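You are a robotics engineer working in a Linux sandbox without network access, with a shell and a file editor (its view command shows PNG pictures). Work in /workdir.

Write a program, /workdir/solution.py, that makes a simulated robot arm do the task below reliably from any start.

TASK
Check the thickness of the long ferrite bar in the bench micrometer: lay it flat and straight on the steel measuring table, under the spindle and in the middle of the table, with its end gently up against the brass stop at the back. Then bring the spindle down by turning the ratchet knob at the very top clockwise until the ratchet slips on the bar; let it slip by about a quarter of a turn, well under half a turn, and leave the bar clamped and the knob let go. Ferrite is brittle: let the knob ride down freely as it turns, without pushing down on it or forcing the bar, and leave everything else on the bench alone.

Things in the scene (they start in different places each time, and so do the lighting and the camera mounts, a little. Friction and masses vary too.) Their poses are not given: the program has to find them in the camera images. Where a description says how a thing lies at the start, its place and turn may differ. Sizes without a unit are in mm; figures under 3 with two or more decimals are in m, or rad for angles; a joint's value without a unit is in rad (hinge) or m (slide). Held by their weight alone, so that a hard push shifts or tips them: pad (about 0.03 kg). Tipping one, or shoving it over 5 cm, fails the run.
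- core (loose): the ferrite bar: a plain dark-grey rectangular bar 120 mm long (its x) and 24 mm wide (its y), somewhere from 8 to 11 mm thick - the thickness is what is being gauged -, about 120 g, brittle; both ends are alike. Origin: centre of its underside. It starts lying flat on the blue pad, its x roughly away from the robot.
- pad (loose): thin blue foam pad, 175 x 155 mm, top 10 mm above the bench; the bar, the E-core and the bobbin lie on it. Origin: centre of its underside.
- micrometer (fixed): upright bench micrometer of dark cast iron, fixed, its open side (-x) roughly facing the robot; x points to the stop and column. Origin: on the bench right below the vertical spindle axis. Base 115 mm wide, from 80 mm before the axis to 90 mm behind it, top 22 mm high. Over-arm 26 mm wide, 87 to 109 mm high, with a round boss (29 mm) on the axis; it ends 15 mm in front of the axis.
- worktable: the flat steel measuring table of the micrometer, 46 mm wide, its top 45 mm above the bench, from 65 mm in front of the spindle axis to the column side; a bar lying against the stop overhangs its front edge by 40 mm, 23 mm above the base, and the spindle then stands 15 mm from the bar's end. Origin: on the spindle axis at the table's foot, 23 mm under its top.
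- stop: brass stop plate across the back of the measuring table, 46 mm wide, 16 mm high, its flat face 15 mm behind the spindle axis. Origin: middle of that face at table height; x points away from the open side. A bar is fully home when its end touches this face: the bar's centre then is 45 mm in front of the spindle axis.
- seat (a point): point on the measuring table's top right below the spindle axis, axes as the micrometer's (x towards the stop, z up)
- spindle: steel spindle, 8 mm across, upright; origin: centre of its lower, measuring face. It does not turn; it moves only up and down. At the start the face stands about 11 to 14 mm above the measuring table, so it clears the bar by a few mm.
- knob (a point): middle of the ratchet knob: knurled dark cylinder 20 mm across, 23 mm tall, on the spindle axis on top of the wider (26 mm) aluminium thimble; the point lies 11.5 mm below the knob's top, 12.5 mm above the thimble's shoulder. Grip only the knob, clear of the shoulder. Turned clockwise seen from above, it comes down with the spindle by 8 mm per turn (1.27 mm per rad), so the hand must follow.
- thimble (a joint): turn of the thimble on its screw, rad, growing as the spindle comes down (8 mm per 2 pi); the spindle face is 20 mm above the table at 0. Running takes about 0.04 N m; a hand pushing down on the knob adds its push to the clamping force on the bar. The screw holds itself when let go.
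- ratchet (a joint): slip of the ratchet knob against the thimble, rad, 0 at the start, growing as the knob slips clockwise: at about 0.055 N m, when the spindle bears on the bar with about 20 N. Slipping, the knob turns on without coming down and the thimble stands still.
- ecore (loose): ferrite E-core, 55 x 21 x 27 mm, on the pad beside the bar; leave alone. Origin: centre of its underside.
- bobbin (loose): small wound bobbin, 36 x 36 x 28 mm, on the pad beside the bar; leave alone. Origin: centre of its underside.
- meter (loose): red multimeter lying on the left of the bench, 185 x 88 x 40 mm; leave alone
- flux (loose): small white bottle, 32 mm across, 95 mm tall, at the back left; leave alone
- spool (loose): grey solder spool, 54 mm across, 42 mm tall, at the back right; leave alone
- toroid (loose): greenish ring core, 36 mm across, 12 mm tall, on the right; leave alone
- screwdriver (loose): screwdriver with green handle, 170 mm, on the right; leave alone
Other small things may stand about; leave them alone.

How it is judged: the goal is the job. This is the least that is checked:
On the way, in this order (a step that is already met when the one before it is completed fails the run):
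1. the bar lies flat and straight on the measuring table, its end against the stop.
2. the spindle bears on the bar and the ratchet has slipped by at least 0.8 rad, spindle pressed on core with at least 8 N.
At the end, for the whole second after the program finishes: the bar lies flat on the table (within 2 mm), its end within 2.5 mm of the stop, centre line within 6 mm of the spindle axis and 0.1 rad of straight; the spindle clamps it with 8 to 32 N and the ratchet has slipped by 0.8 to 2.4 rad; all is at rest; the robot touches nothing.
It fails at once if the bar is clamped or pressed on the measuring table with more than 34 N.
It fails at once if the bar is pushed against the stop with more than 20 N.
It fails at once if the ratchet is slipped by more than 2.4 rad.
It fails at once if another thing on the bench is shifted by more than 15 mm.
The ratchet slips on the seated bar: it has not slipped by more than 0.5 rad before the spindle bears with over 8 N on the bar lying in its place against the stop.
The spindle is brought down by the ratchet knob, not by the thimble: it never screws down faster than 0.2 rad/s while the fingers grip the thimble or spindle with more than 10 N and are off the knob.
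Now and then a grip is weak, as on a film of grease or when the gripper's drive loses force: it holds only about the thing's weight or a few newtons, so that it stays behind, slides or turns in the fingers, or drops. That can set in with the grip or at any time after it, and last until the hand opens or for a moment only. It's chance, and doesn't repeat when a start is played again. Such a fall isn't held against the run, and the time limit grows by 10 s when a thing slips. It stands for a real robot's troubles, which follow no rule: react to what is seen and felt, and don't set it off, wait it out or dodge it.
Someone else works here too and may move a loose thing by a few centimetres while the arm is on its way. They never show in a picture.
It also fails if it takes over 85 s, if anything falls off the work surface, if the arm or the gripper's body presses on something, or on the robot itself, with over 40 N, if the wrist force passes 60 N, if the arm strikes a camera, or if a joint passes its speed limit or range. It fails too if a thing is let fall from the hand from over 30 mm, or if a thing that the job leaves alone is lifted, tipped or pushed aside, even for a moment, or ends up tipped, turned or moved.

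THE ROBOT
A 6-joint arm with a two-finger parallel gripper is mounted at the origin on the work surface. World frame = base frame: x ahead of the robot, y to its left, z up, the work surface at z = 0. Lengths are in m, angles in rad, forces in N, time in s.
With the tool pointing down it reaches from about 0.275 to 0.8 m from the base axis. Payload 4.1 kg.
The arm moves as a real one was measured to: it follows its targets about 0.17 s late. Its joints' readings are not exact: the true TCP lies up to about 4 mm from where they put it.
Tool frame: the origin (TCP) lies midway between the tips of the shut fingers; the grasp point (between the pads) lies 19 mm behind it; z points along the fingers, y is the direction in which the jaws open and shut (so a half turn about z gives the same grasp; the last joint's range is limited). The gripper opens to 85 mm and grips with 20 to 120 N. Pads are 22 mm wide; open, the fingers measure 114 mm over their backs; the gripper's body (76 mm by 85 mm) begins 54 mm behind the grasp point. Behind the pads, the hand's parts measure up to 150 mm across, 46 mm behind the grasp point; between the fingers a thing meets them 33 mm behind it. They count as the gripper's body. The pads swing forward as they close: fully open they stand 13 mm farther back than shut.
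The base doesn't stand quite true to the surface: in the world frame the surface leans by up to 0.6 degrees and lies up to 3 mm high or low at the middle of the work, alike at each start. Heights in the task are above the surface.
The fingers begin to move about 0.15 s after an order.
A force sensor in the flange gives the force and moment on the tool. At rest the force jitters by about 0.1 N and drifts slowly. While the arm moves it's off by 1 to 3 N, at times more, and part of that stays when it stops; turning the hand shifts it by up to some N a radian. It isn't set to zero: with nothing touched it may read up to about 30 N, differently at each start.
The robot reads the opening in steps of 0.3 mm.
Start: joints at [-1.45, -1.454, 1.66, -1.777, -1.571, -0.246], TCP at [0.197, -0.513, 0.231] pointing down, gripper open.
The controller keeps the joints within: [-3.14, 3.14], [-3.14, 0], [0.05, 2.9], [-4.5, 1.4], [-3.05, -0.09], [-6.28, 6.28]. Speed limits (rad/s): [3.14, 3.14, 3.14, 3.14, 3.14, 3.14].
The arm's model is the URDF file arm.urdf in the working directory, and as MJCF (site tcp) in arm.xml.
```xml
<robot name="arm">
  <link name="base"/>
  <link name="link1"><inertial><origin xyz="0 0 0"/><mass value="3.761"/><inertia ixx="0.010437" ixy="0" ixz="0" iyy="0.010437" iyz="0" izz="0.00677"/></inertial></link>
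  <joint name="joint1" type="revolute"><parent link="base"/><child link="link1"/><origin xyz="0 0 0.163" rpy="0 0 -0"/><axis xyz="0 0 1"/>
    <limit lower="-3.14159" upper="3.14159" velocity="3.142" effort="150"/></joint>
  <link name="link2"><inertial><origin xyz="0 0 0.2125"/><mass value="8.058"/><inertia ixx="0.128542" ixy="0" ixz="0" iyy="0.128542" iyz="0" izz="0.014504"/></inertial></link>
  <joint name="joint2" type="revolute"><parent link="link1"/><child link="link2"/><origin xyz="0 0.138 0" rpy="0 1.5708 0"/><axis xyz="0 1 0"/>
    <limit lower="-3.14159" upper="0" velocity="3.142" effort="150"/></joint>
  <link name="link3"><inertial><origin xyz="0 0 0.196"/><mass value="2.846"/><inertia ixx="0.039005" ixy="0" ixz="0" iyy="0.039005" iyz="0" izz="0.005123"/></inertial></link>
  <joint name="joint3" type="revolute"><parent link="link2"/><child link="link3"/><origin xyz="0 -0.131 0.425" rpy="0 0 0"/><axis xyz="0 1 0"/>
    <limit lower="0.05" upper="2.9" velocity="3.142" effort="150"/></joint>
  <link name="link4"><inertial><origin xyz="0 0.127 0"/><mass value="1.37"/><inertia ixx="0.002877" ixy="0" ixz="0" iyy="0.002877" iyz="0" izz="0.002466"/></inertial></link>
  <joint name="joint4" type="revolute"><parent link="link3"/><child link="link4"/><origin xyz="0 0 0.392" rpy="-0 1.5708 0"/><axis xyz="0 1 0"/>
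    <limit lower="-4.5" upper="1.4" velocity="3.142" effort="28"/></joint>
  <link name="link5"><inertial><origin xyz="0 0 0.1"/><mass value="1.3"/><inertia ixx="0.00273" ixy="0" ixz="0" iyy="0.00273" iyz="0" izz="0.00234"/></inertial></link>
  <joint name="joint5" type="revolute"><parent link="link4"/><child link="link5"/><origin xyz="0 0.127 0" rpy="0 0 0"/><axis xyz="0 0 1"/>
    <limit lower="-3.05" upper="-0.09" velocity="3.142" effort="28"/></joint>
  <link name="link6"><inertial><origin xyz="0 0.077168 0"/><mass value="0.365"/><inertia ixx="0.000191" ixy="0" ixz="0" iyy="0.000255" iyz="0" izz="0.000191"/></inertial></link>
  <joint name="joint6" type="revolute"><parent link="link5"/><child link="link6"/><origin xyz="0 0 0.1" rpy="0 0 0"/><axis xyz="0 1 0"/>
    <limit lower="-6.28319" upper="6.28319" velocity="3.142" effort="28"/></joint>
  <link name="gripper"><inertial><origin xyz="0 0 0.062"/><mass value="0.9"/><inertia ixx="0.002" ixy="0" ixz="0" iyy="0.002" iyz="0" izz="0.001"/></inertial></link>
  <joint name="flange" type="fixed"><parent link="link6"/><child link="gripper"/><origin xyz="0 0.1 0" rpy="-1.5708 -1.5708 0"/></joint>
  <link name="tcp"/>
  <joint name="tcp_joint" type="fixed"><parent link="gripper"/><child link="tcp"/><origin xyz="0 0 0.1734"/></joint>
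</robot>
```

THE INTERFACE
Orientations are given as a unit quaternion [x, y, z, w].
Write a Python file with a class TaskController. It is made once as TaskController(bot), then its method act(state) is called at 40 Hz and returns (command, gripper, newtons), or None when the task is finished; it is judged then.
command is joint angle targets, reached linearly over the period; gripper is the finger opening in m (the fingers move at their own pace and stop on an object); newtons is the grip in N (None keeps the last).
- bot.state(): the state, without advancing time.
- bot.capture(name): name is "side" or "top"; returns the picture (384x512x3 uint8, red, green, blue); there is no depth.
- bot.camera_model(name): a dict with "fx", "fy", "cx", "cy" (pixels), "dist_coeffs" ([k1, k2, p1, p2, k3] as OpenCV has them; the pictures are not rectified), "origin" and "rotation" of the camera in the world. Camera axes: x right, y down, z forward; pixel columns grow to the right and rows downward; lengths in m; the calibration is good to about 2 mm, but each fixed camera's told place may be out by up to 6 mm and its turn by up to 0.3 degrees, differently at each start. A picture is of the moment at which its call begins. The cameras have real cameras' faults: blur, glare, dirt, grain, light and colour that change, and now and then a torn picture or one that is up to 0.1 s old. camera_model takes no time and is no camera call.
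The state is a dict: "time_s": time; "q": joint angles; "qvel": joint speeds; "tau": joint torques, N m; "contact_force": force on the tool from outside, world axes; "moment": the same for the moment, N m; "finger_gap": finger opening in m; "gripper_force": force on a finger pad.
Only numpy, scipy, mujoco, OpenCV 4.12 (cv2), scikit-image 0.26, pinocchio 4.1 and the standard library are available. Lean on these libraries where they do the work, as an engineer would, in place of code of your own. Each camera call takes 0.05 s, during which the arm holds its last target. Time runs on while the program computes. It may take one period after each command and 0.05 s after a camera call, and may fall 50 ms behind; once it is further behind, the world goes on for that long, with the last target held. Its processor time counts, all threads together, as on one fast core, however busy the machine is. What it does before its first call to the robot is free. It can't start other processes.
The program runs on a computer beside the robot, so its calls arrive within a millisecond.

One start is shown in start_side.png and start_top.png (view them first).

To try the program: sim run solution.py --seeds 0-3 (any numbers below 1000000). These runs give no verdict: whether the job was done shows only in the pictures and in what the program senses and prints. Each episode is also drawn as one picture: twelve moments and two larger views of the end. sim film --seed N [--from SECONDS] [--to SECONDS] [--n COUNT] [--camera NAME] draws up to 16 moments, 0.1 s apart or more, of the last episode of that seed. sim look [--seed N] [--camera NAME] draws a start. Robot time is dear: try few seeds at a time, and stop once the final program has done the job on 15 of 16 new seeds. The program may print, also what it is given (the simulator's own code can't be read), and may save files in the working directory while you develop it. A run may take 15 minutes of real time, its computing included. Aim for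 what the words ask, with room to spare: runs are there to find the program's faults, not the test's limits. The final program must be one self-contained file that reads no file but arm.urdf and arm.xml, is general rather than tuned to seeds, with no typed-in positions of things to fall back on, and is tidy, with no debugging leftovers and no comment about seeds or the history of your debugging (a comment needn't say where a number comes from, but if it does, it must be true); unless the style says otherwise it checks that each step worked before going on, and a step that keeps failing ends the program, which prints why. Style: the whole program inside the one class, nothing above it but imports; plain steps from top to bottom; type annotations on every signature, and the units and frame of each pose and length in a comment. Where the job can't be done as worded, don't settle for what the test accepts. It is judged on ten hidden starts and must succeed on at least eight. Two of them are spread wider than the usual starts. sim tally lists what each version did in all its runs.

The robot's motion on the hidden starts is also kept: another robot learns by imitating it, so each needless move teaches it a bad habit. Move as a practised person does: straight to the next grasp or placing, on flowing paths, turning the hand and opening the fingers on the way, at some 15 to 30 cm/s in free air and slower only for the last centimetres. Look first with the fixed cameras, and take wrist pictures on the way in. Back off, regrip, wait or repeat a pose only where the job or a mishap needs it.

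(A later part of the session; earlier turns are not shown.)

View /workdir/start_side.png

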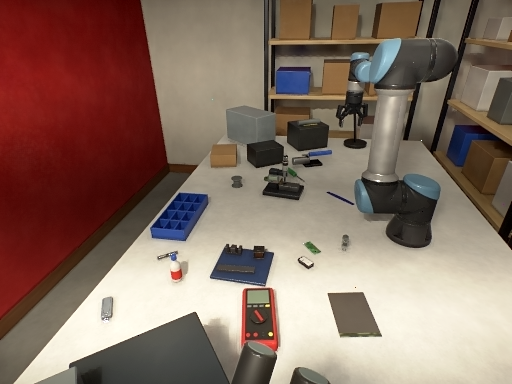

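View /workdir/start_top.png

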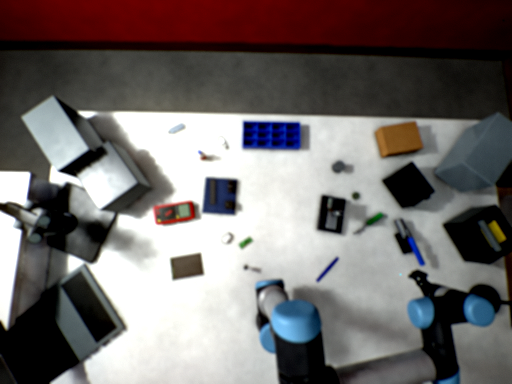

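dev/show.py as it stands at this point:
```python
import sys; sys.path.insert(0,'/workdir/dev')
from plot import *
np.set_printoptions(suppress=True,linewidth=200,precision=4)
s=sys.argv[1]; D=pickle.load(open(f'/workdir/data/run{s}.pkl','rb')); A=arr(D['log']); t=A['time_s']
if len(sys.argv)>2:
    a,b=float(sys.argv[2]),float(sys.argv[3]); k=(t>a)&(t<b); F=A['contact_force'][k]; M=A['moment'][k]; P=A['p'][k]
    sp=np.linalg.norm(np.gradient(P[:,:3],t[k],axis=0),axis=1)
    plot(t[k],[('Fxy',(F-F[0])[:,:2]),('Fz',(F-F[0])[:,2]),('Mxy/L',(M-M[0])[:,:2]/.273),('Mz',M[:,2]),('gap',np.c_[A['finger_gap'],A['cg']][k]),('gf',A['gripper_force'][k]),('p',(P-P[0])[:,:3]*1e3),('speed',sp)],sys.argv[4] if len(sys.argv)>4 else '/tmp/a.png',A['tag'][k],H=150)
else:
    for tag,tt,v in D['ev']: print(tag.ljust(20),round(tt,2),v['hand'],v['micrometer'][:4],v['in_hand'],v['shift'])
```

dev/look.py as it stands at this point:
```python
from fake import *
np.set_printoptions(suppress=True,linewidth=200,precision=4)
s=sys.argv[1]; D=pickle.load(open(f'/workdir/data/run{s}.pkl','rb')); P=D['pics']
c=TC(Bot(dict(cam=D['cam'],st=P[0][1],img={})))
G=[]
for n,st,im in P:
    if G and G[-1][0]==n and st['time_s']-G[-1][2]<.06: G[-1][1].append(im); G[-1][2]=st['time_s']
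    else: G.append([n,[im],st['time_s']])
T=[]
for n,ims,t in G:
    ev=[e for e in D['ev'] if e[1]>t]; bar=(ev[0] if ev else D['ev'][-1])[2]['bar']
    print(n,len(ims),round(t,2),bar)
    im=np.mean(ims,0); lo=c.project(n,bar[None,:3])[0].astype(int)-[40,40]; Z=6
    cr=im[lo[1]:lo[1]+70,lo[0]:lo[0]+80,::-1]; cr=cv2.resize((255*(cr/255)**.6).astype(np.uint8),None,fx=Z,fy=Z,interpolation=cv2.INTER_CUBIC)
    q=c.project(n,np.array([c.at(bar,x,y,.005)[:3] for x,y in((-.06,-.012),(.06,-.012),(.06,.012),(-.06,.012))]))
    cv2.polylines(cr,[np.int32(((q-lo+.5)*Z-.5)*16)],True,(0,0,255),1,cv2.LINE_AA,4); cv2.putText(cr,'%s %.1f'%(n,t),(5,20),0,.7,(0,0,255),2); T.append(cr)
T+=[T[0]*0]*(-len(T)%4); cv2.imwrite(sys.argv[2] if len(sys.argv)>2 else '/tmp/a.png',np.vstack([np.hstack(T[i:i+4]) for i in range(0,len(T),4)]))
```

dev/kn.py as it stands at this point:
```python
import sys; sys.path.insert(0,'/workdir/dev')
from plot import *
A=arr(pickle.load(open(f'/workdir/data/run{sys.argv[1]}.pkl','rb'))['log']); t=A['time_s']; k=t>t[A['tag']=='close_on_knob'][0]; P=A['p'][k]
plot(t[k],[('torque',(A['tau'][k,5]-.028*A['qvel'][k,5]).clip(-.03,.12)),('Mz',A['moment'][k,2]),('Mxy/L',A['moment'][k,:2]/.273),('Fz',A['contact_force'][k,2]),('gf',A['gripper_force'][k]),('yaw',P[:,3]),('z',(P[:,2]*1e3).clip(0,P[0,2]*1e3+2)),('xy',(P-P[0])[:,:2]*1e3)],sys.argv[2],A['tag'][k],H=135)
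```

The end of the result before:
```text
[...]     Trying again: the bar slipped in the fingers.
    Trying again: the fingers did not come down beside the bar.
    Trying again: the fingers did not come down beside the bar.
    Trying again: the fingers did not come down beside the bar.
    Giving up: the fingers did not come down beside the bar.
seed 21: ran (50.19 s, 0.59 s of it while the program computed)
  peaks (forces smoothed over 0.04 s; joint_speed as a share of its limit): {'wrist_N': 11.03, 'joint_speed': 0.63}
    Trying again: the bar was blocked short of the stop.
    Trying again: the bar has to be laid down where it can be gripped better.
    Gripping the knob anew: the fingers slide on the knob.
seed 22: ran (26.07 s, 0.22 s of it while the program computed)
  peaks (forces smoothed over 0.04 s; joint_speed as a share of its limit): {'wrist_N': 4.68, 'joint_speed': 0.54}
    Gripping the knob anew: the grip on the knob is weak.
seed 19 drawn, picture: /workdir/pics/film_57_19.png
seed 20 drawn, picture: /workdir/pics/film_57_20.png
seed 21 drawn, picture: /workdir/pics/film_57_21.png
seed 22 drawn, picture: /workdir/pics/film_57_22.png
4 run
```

```bash
cd /workdir; for s in 19 20 21; do python dev/show.py $s | cut -c1-75; done; python dev/look.py 20 /tmp/a.png; python dev/look.py 21 /tmp/b.png; python dev/kn.py 21 /tmp/c.png; python dev/look.py 19 /tmp/d.png
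```

View /tmp/a.png

View /tmp/b.png

View /tmp/c.png

```text
measure_micrometer   0.0 [ 0.1972 -0.5134  0.2313 -1.204   0.    ] [0. 0. 0
pick_bar             0.81 [ 0.1973 -0.5134  0.2313 -1.204  -0.0001] [ 0.580
close_on_bar         4.88 [0.476  0.1338 0.0078 0.1465 0.2001] [ 0.5804 -0.
lay_bar              5.21 [0.4762 0.1338 0.0107 0.1466 0.2009] [ 0.5804 -0.
recover              6.81 [ 0.4086 -0.0911  0.0664 -0.2491  0.1999] [ 0.580
let_go               7.11 [ 0.4082 -0.1042  0.0657 -0.2546  0.1999] [ 0.580
recover              7.53 [ 0.4082 -0.1049  0.0657 -0.2547  0.2001] [ 0.580
pick_bar             9.26 [ 0.3041 -0.2856  0.225  -0.2497  0.1998] [ 0.580
close_on_bar         14.2 [ 0.4113 -0.076  -0.0025 -0.204   0.2   ] [ 0.580
lay_bar              14.53 [ 0.4116 -0.0762  0.0003 -0.2039  0.201 ] [ 0.58
measure_held_bar     15.43 [ 0.4057 -0.1006  0.0662 -0.2513  0.2   ] [ 0.58
lay_bar              16.12 [ 0.4304 -0.1094  0.0625 -0.2546  0.1997] [ 0.57
push_bar_home        18.05 [ 0.5044 -0.1298  0.0438 -0.2546  0.1998] [ 0.57
let_go               20.77 [ 0.5317 -0.1397  0.0443 -0.2546  0.1994] [ 0.57
grip_knob            21.05 [ 0.5316 -0.1397  0.0443 -0.2546  0.1995] [ 0.57
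close_on_knob        22.5 [ 0.5726 -0.1505  0.1597 -0.2546  0.0016] [ 0.574
screw_down           23.77 [ 0.5739 -0.1514  0.1597 -0.2547  0.0002] [ 0.57
slip_ratchet         26.82 [ 0.5706 -0.1511  0.1563 -3.0309 -0.0003] [ 0.57
let_go               28.2 [ 0.5716 -0.1496  0.1564 -4.3747 -0.    ] [ 0.574
withdraw             28.48 [ 0.5717 -0.1495  0.1564 -4.4151  0.0001] [ 0.57
end                  29.18 [ 0.5718 -0.1496  0.1996 -4.4171 -0.0003] [ 0.57
measure_micrometer   0.0 [ 0.1972 -0.5134  0.2313 -1.204   0.    ] [0. 0. 0
pick_bar             0.86 [ 0.1973 -0.5134  0.2313 -1.204   0.    ] [ 0.543
close_on_bar         5.18 [0.5339 0.0807 0.0071 0.2437 0.2   ] [ 0.5434 -0.
lay_bar              5.51 [0.5341 0.0807 0.01   0.2437 0.2009] [ 0.5434 -0.
measure_held_bar     7.46 [ 0.3882 -0.1755  0.0651  0.0139  0.1996] [ 0.543
recover              7.96 [ 0.3983 -0.1811  0.0638  0.0139  0.2   ] [ 0.543
let_go               8.26 [ 0.411  -0.1808  0.0621  0.0141  0.2001] [ 0.543
recover              8.68 [ 0.4122 -0.1808  0.0619  0.014   0.2   ] [ 0.543
pick_bar             10.51 [ 0.25   -0.3572  0.225   0.0135  0.1999] [ 0.54
recover              14.22 [ 0.3996 -0.1992  0.0164 -0.2011  0.2001] [ 0.54
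pick_bar             16.48 [ 0.2411 -0.3737  0.225  -0.2016  0.1998] [ 0.54
recover              20.24 [ 0.4002 -0.2014  0.0162 -0.2018  0.2   ] [ 0.54
pick_bar             22.52 [ 0.2407 -0.3759  0.225  -0.2022  0.1999] [ 0.54
recover              26.27 [ 0.3997 -0.2018  0.0163 -0.2271  0.2001] [ 0.54
pick_bar             28.52 [ 0.24   -0.3759  0.225  -0.2275  0.1999] [ 0.54
end                  32.27 [ 0.4005 -0.2022  0.0164 -0.2126  0.2001] [ 0.54
measure_micrometer   0.0 [ 0.1973 -0.5134  0.2313 -1.204   0.    ] [0. 0. 0
pick_bar             0.89 [ 0.1972 -0.5134  0.2313 -1.204  -0.    ] [ 0.627
close_on_bar         4.69 [ 0.6403 -0.2248  0.0042 -0.3204  0.2001] [ 0.627
lay_bar              5.02 [ 0.6405 -0.2249  0.0071 -0.3204  0.2009] [ 0.627
measure_held_bar     7.69 [ 0.4557  0.1749  0.062  -0.2335  0.1995] [ 0.627
lay_bar              8.39 [ 0.4774  0.1747  0.0591 -0.2338  0.1996] [ 0.635
push_bar_home        9.67 [ 0.5504  0.1457  0.045  -0.2339  0.1996] [ 0.634
recover              10.09 [ 0.554   0.1459  0.0456 -0.2339  0.1998] [ 0.63
let_go               10.39 [ 0.5541  0.146   0.0459 -0.2339  0.2005] [ 0.63
recover              10.82 [ 0.5538  0.146   0.0456 -0.2339  0.1997] [ 0.63
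pick_bar             12.89 [ 0.5488 -0.1574  0.225  -0.2343  0.1999] [ 0.63
close_on_bar         18.44 [ 0.4984  0.1622  0.0022 -0.3094  0.1999] [ 0.63
recover              18.77 [ 0.4986  0.1623  0.0049 -0.3094  0.2004] [ 0.63
put_bar_back         19.07 [ 0.4984  0.1622  0.005  -0.3094  0.1998] [ 0.63
let_go               24.14 [ 0.6424 -0.2255  0.0098 -0.3204  0.2006] [ 0.63
find_bar_below_hand  24.42 [ 0.6424 -0.2255  0.0096 -0.3204  0.2006] [ 0.63
pick_bar             25.19 [ 0.6426 -0.2256  0.0837 -0.3203  0.2007] [ 0.63
close_on_bar         27.34 [ 0.6479 -0.2208  0.004  -0.3903  0.2001] [ 0.63
lay_bar              27.67 [ 0.6481 -0.2209  0.0069 -0.3903  0.2009] [ 0.63
measure_held_bar     30.29 [ 0.4616  0.1648  0.0619 -0.2336  0.1995] [ 0.63
lay_bar              30.99 [ 0.4834  0.1645  0.059  -0.2338  0.1997] [ 0.63
push_bar_home        32.22 [ 0.5531  0.1447  0.0448 -0.2338  0.1998] [ 0.63
let_go               34.99 [ 0.5813  0.1407  0.0453 -0.2338  0.1995] [ 0.63
grip_knob            35.27 [ 0.5812  0.1407  0.0453 -0.2338  0.1996] [ 0.63
close_on_knob        36.72 [ 0.6336  0.1282  0.16   -0.234   0.0015] [ 0.63
screw_down           38.09 [ 0.6354  0.1296  0.1603 -0.2338  0.0003] [ 0.63
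let_go               41.94 [ 0.6338  0.1307  0.1558 -3.8012 -0.    ] [ 0.63
clamp_bar            42.22 [ 0.6339  0.1307  0.1557 -3.8901 -0.0001] [ 0.63
close_on_knob        44.87 [ 0.6354  0.1298  0.1602 -0.2366  0.    ] [ 0.63
screw_down           46.02 [ 0.6354  0.1297  0.1603 -0.2339  0.0001] [ 0.63
slip_ratchet         46.54 [ 0.6354  0.1296  0.1602 -0.4883  0.0005] [ 0.63
let_go               47.92 [ 0.6342  0.1292  0.1603 -1.8289 -0.0001] [ 0.63
withdraw             48.19 [ 0.6342  0.1291  0.1603 -1.8693 -0.    ] [ 0.63
end                  48.89 [ 0.6342  0.1291  0.2035 -1.8713 -0.0001] [ 0.63
side 4 0.15 [0.5406 0.0824 0.01   0.2437 0.    ]
top 4 0.35 [0.5406 0.0824 0.01   0.2437 0.    ]
side 1 3.83 [0.5406 0.0824 0.01   0.2437 0.    ]
side 3 7.56 [0.5406 0.0824 0.01   0.2437 0.    ]
side 4 10.66 [ 0.4044 -0.2002  0.     -0.2012  0.    ]
top 4 10.86 [ 0.4044 -0.2002  0.     -0.2012  0.    ]
side 4 16.62 [ 0.4051 -0.2025  0.     -0.2018  0.    ]
top 4 16.82 [ 0.4051 -0.2025  0.     -0.2018  0.    ]
side 4 22.67 [ 0.4045 -0.2029  0.     -0.2271  0.    ]
top 4 22.87 [ 0.4045 -0.2029  0.     -0.2271  0.    ]
side 4 28.68 [ 0.4053 -0.2033  0.     -0.2126  0.    ]
top 4 28.88 [ 0.4053 -0.2033  0.     -0.2126  0.    ]
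side 4 0.15 [ 0.647  -0.227   0.01   -0.3204  0.    ]
top 4 0.35 [ 0.647  -0.227   0.01   -0.3204  0.    ]
side 1 3.09 [ 0.647  -0.227   0.01   -0.3204  0.    ]
side 3 7.79 [ 0.647  -0.227   0.01   -0.3204  0.    ]
side 4 13.04 [ 0.5031  0.1607  0.011  -0.3094  0.1813]
top 4 13.24 [ 0.5031  0.1607  0.011  -0.3094  0.1813]
side 5 25.39 [ 0.6544 -0.2235  0.01   -0.3904  0.    ]
side 3 30.39 [ 0.6544 -0.2235  0.01   -0.3904  0.    ]
side 4 0.15 [0.4829 0.1348 0.01   0.1466 0.    ]
top 4 0.35 [0.4829 0.1348 0.01   0.1466 0.    ]
side 1 3.58 [0.4829 0.1348 0.01   0.1466 0.    ]
side 4 9.41 [ 0.4162 -0.077   0.     -0.204   0.    ]
top 4 9.61 [ 0.4162 -0.077   0.     -0.204   0.    ]
side 3 15.53 [ 0.4162 -0.077   0.     -0.204   0.    ]
```

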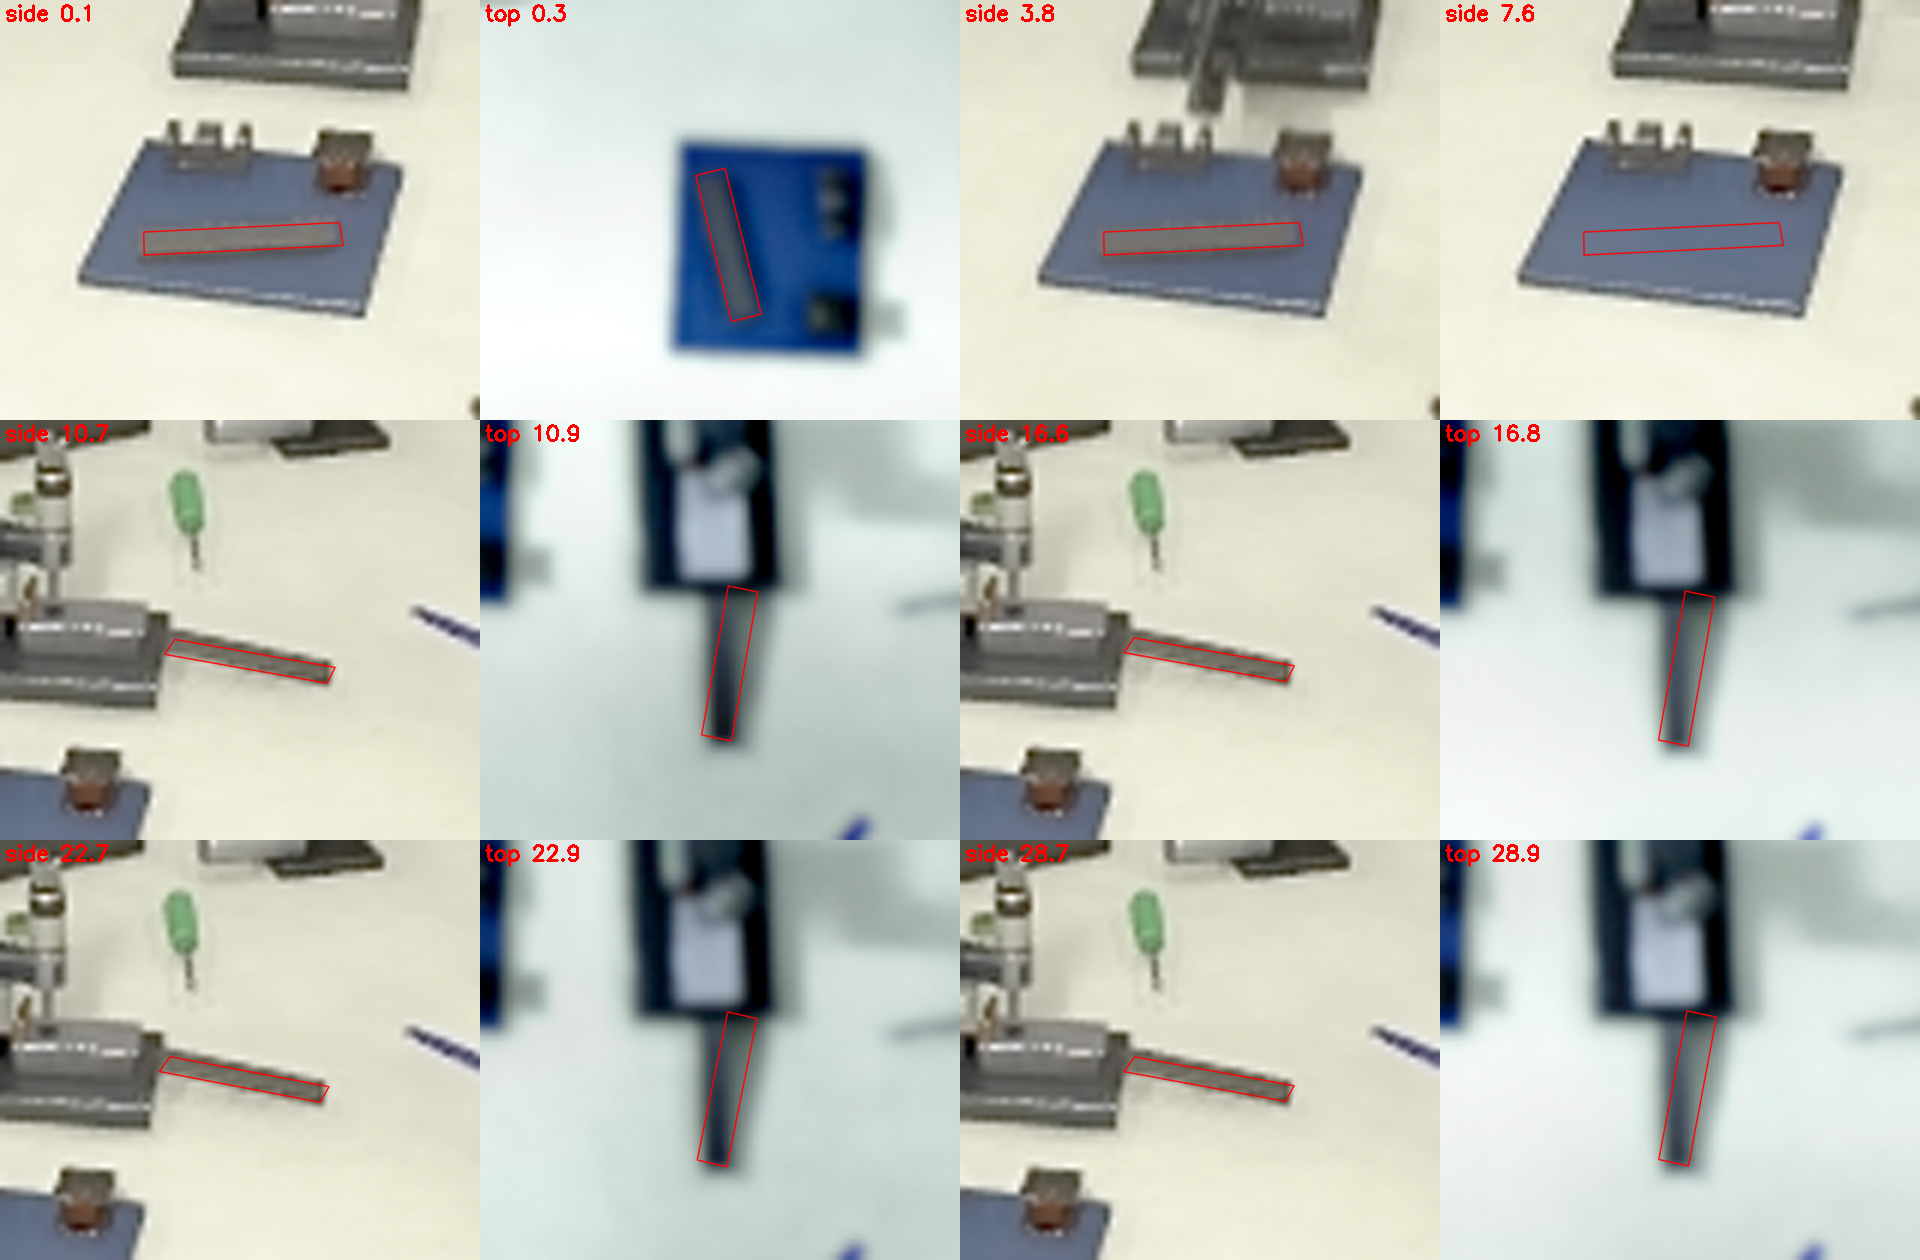

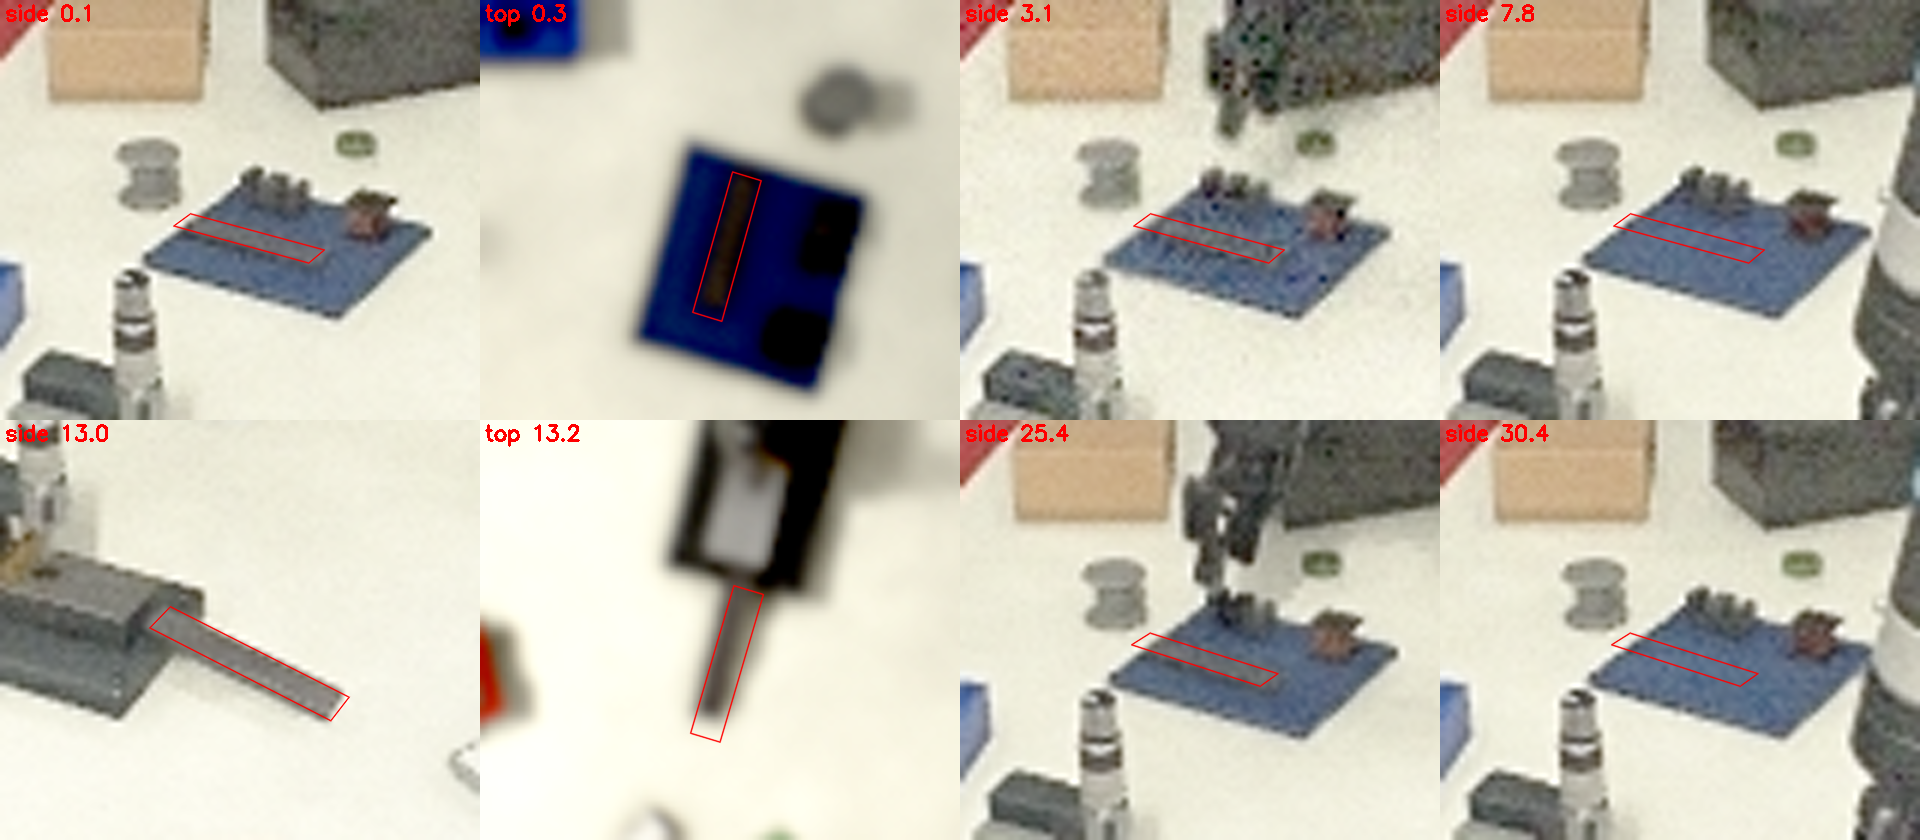

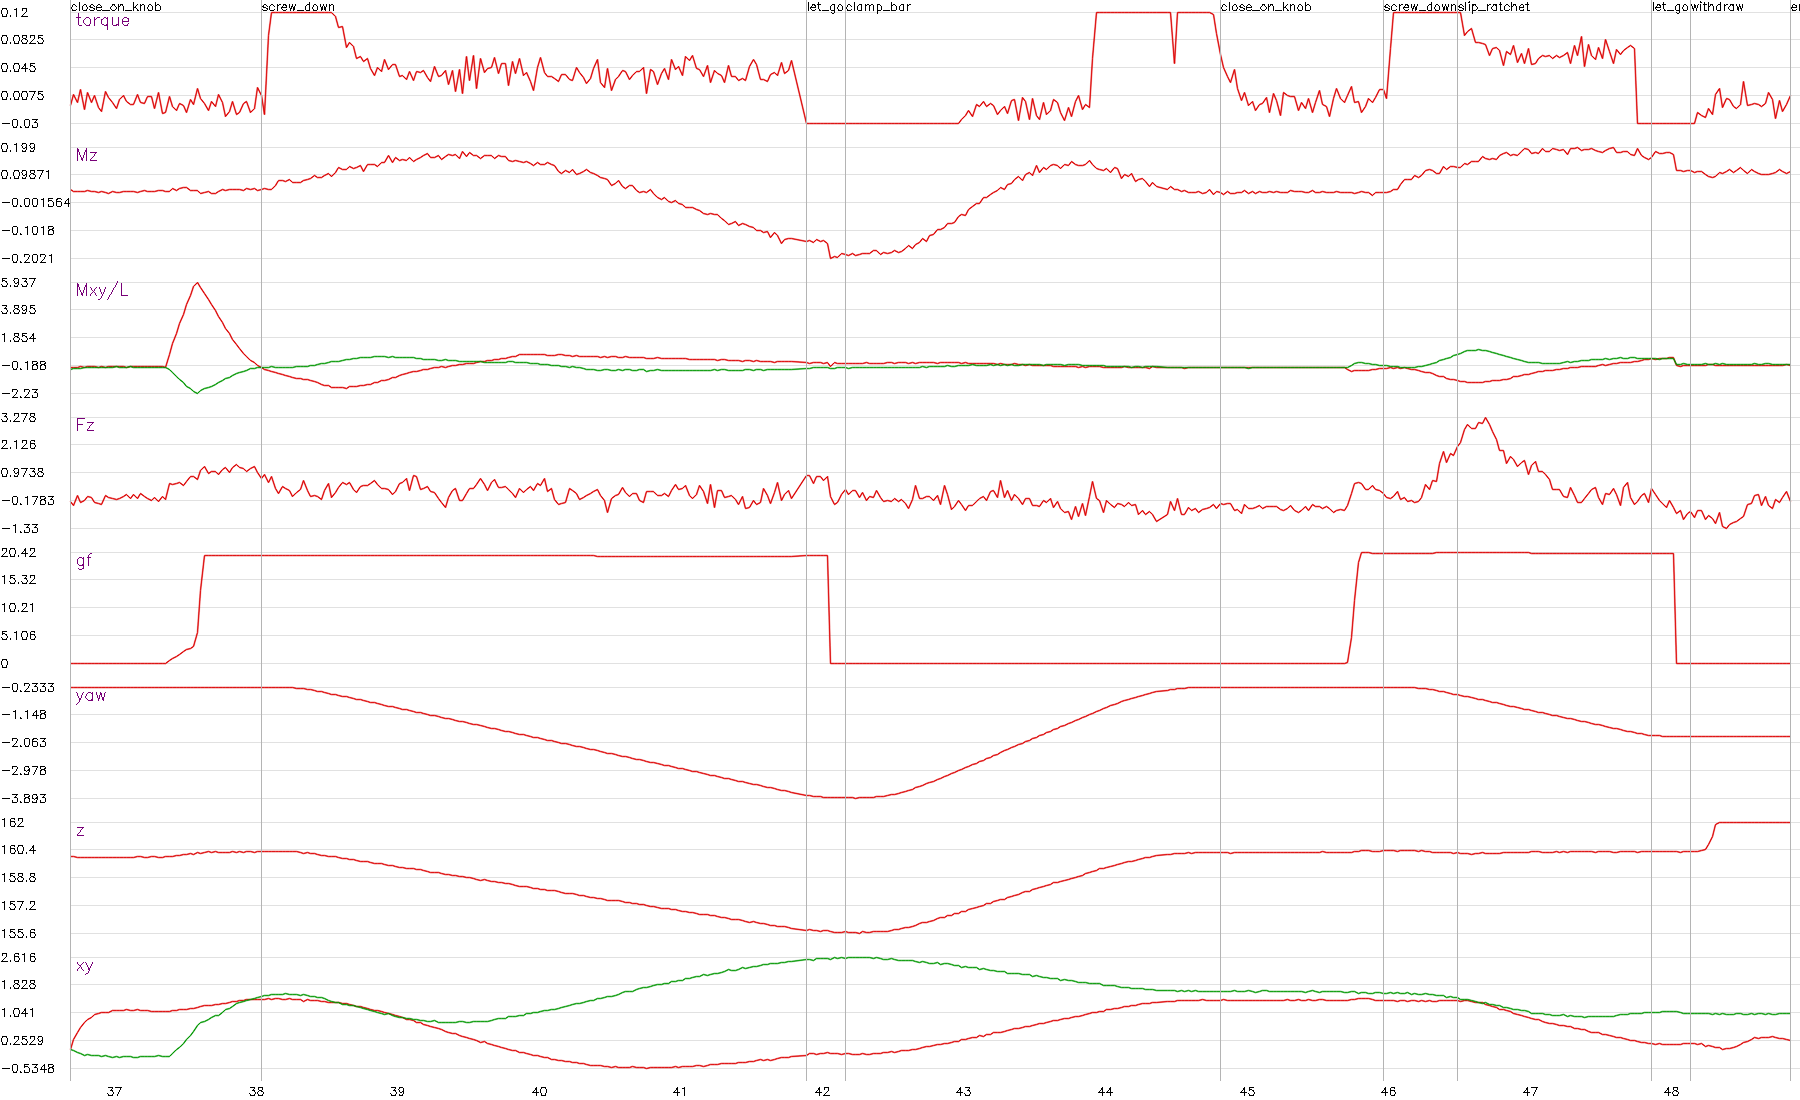

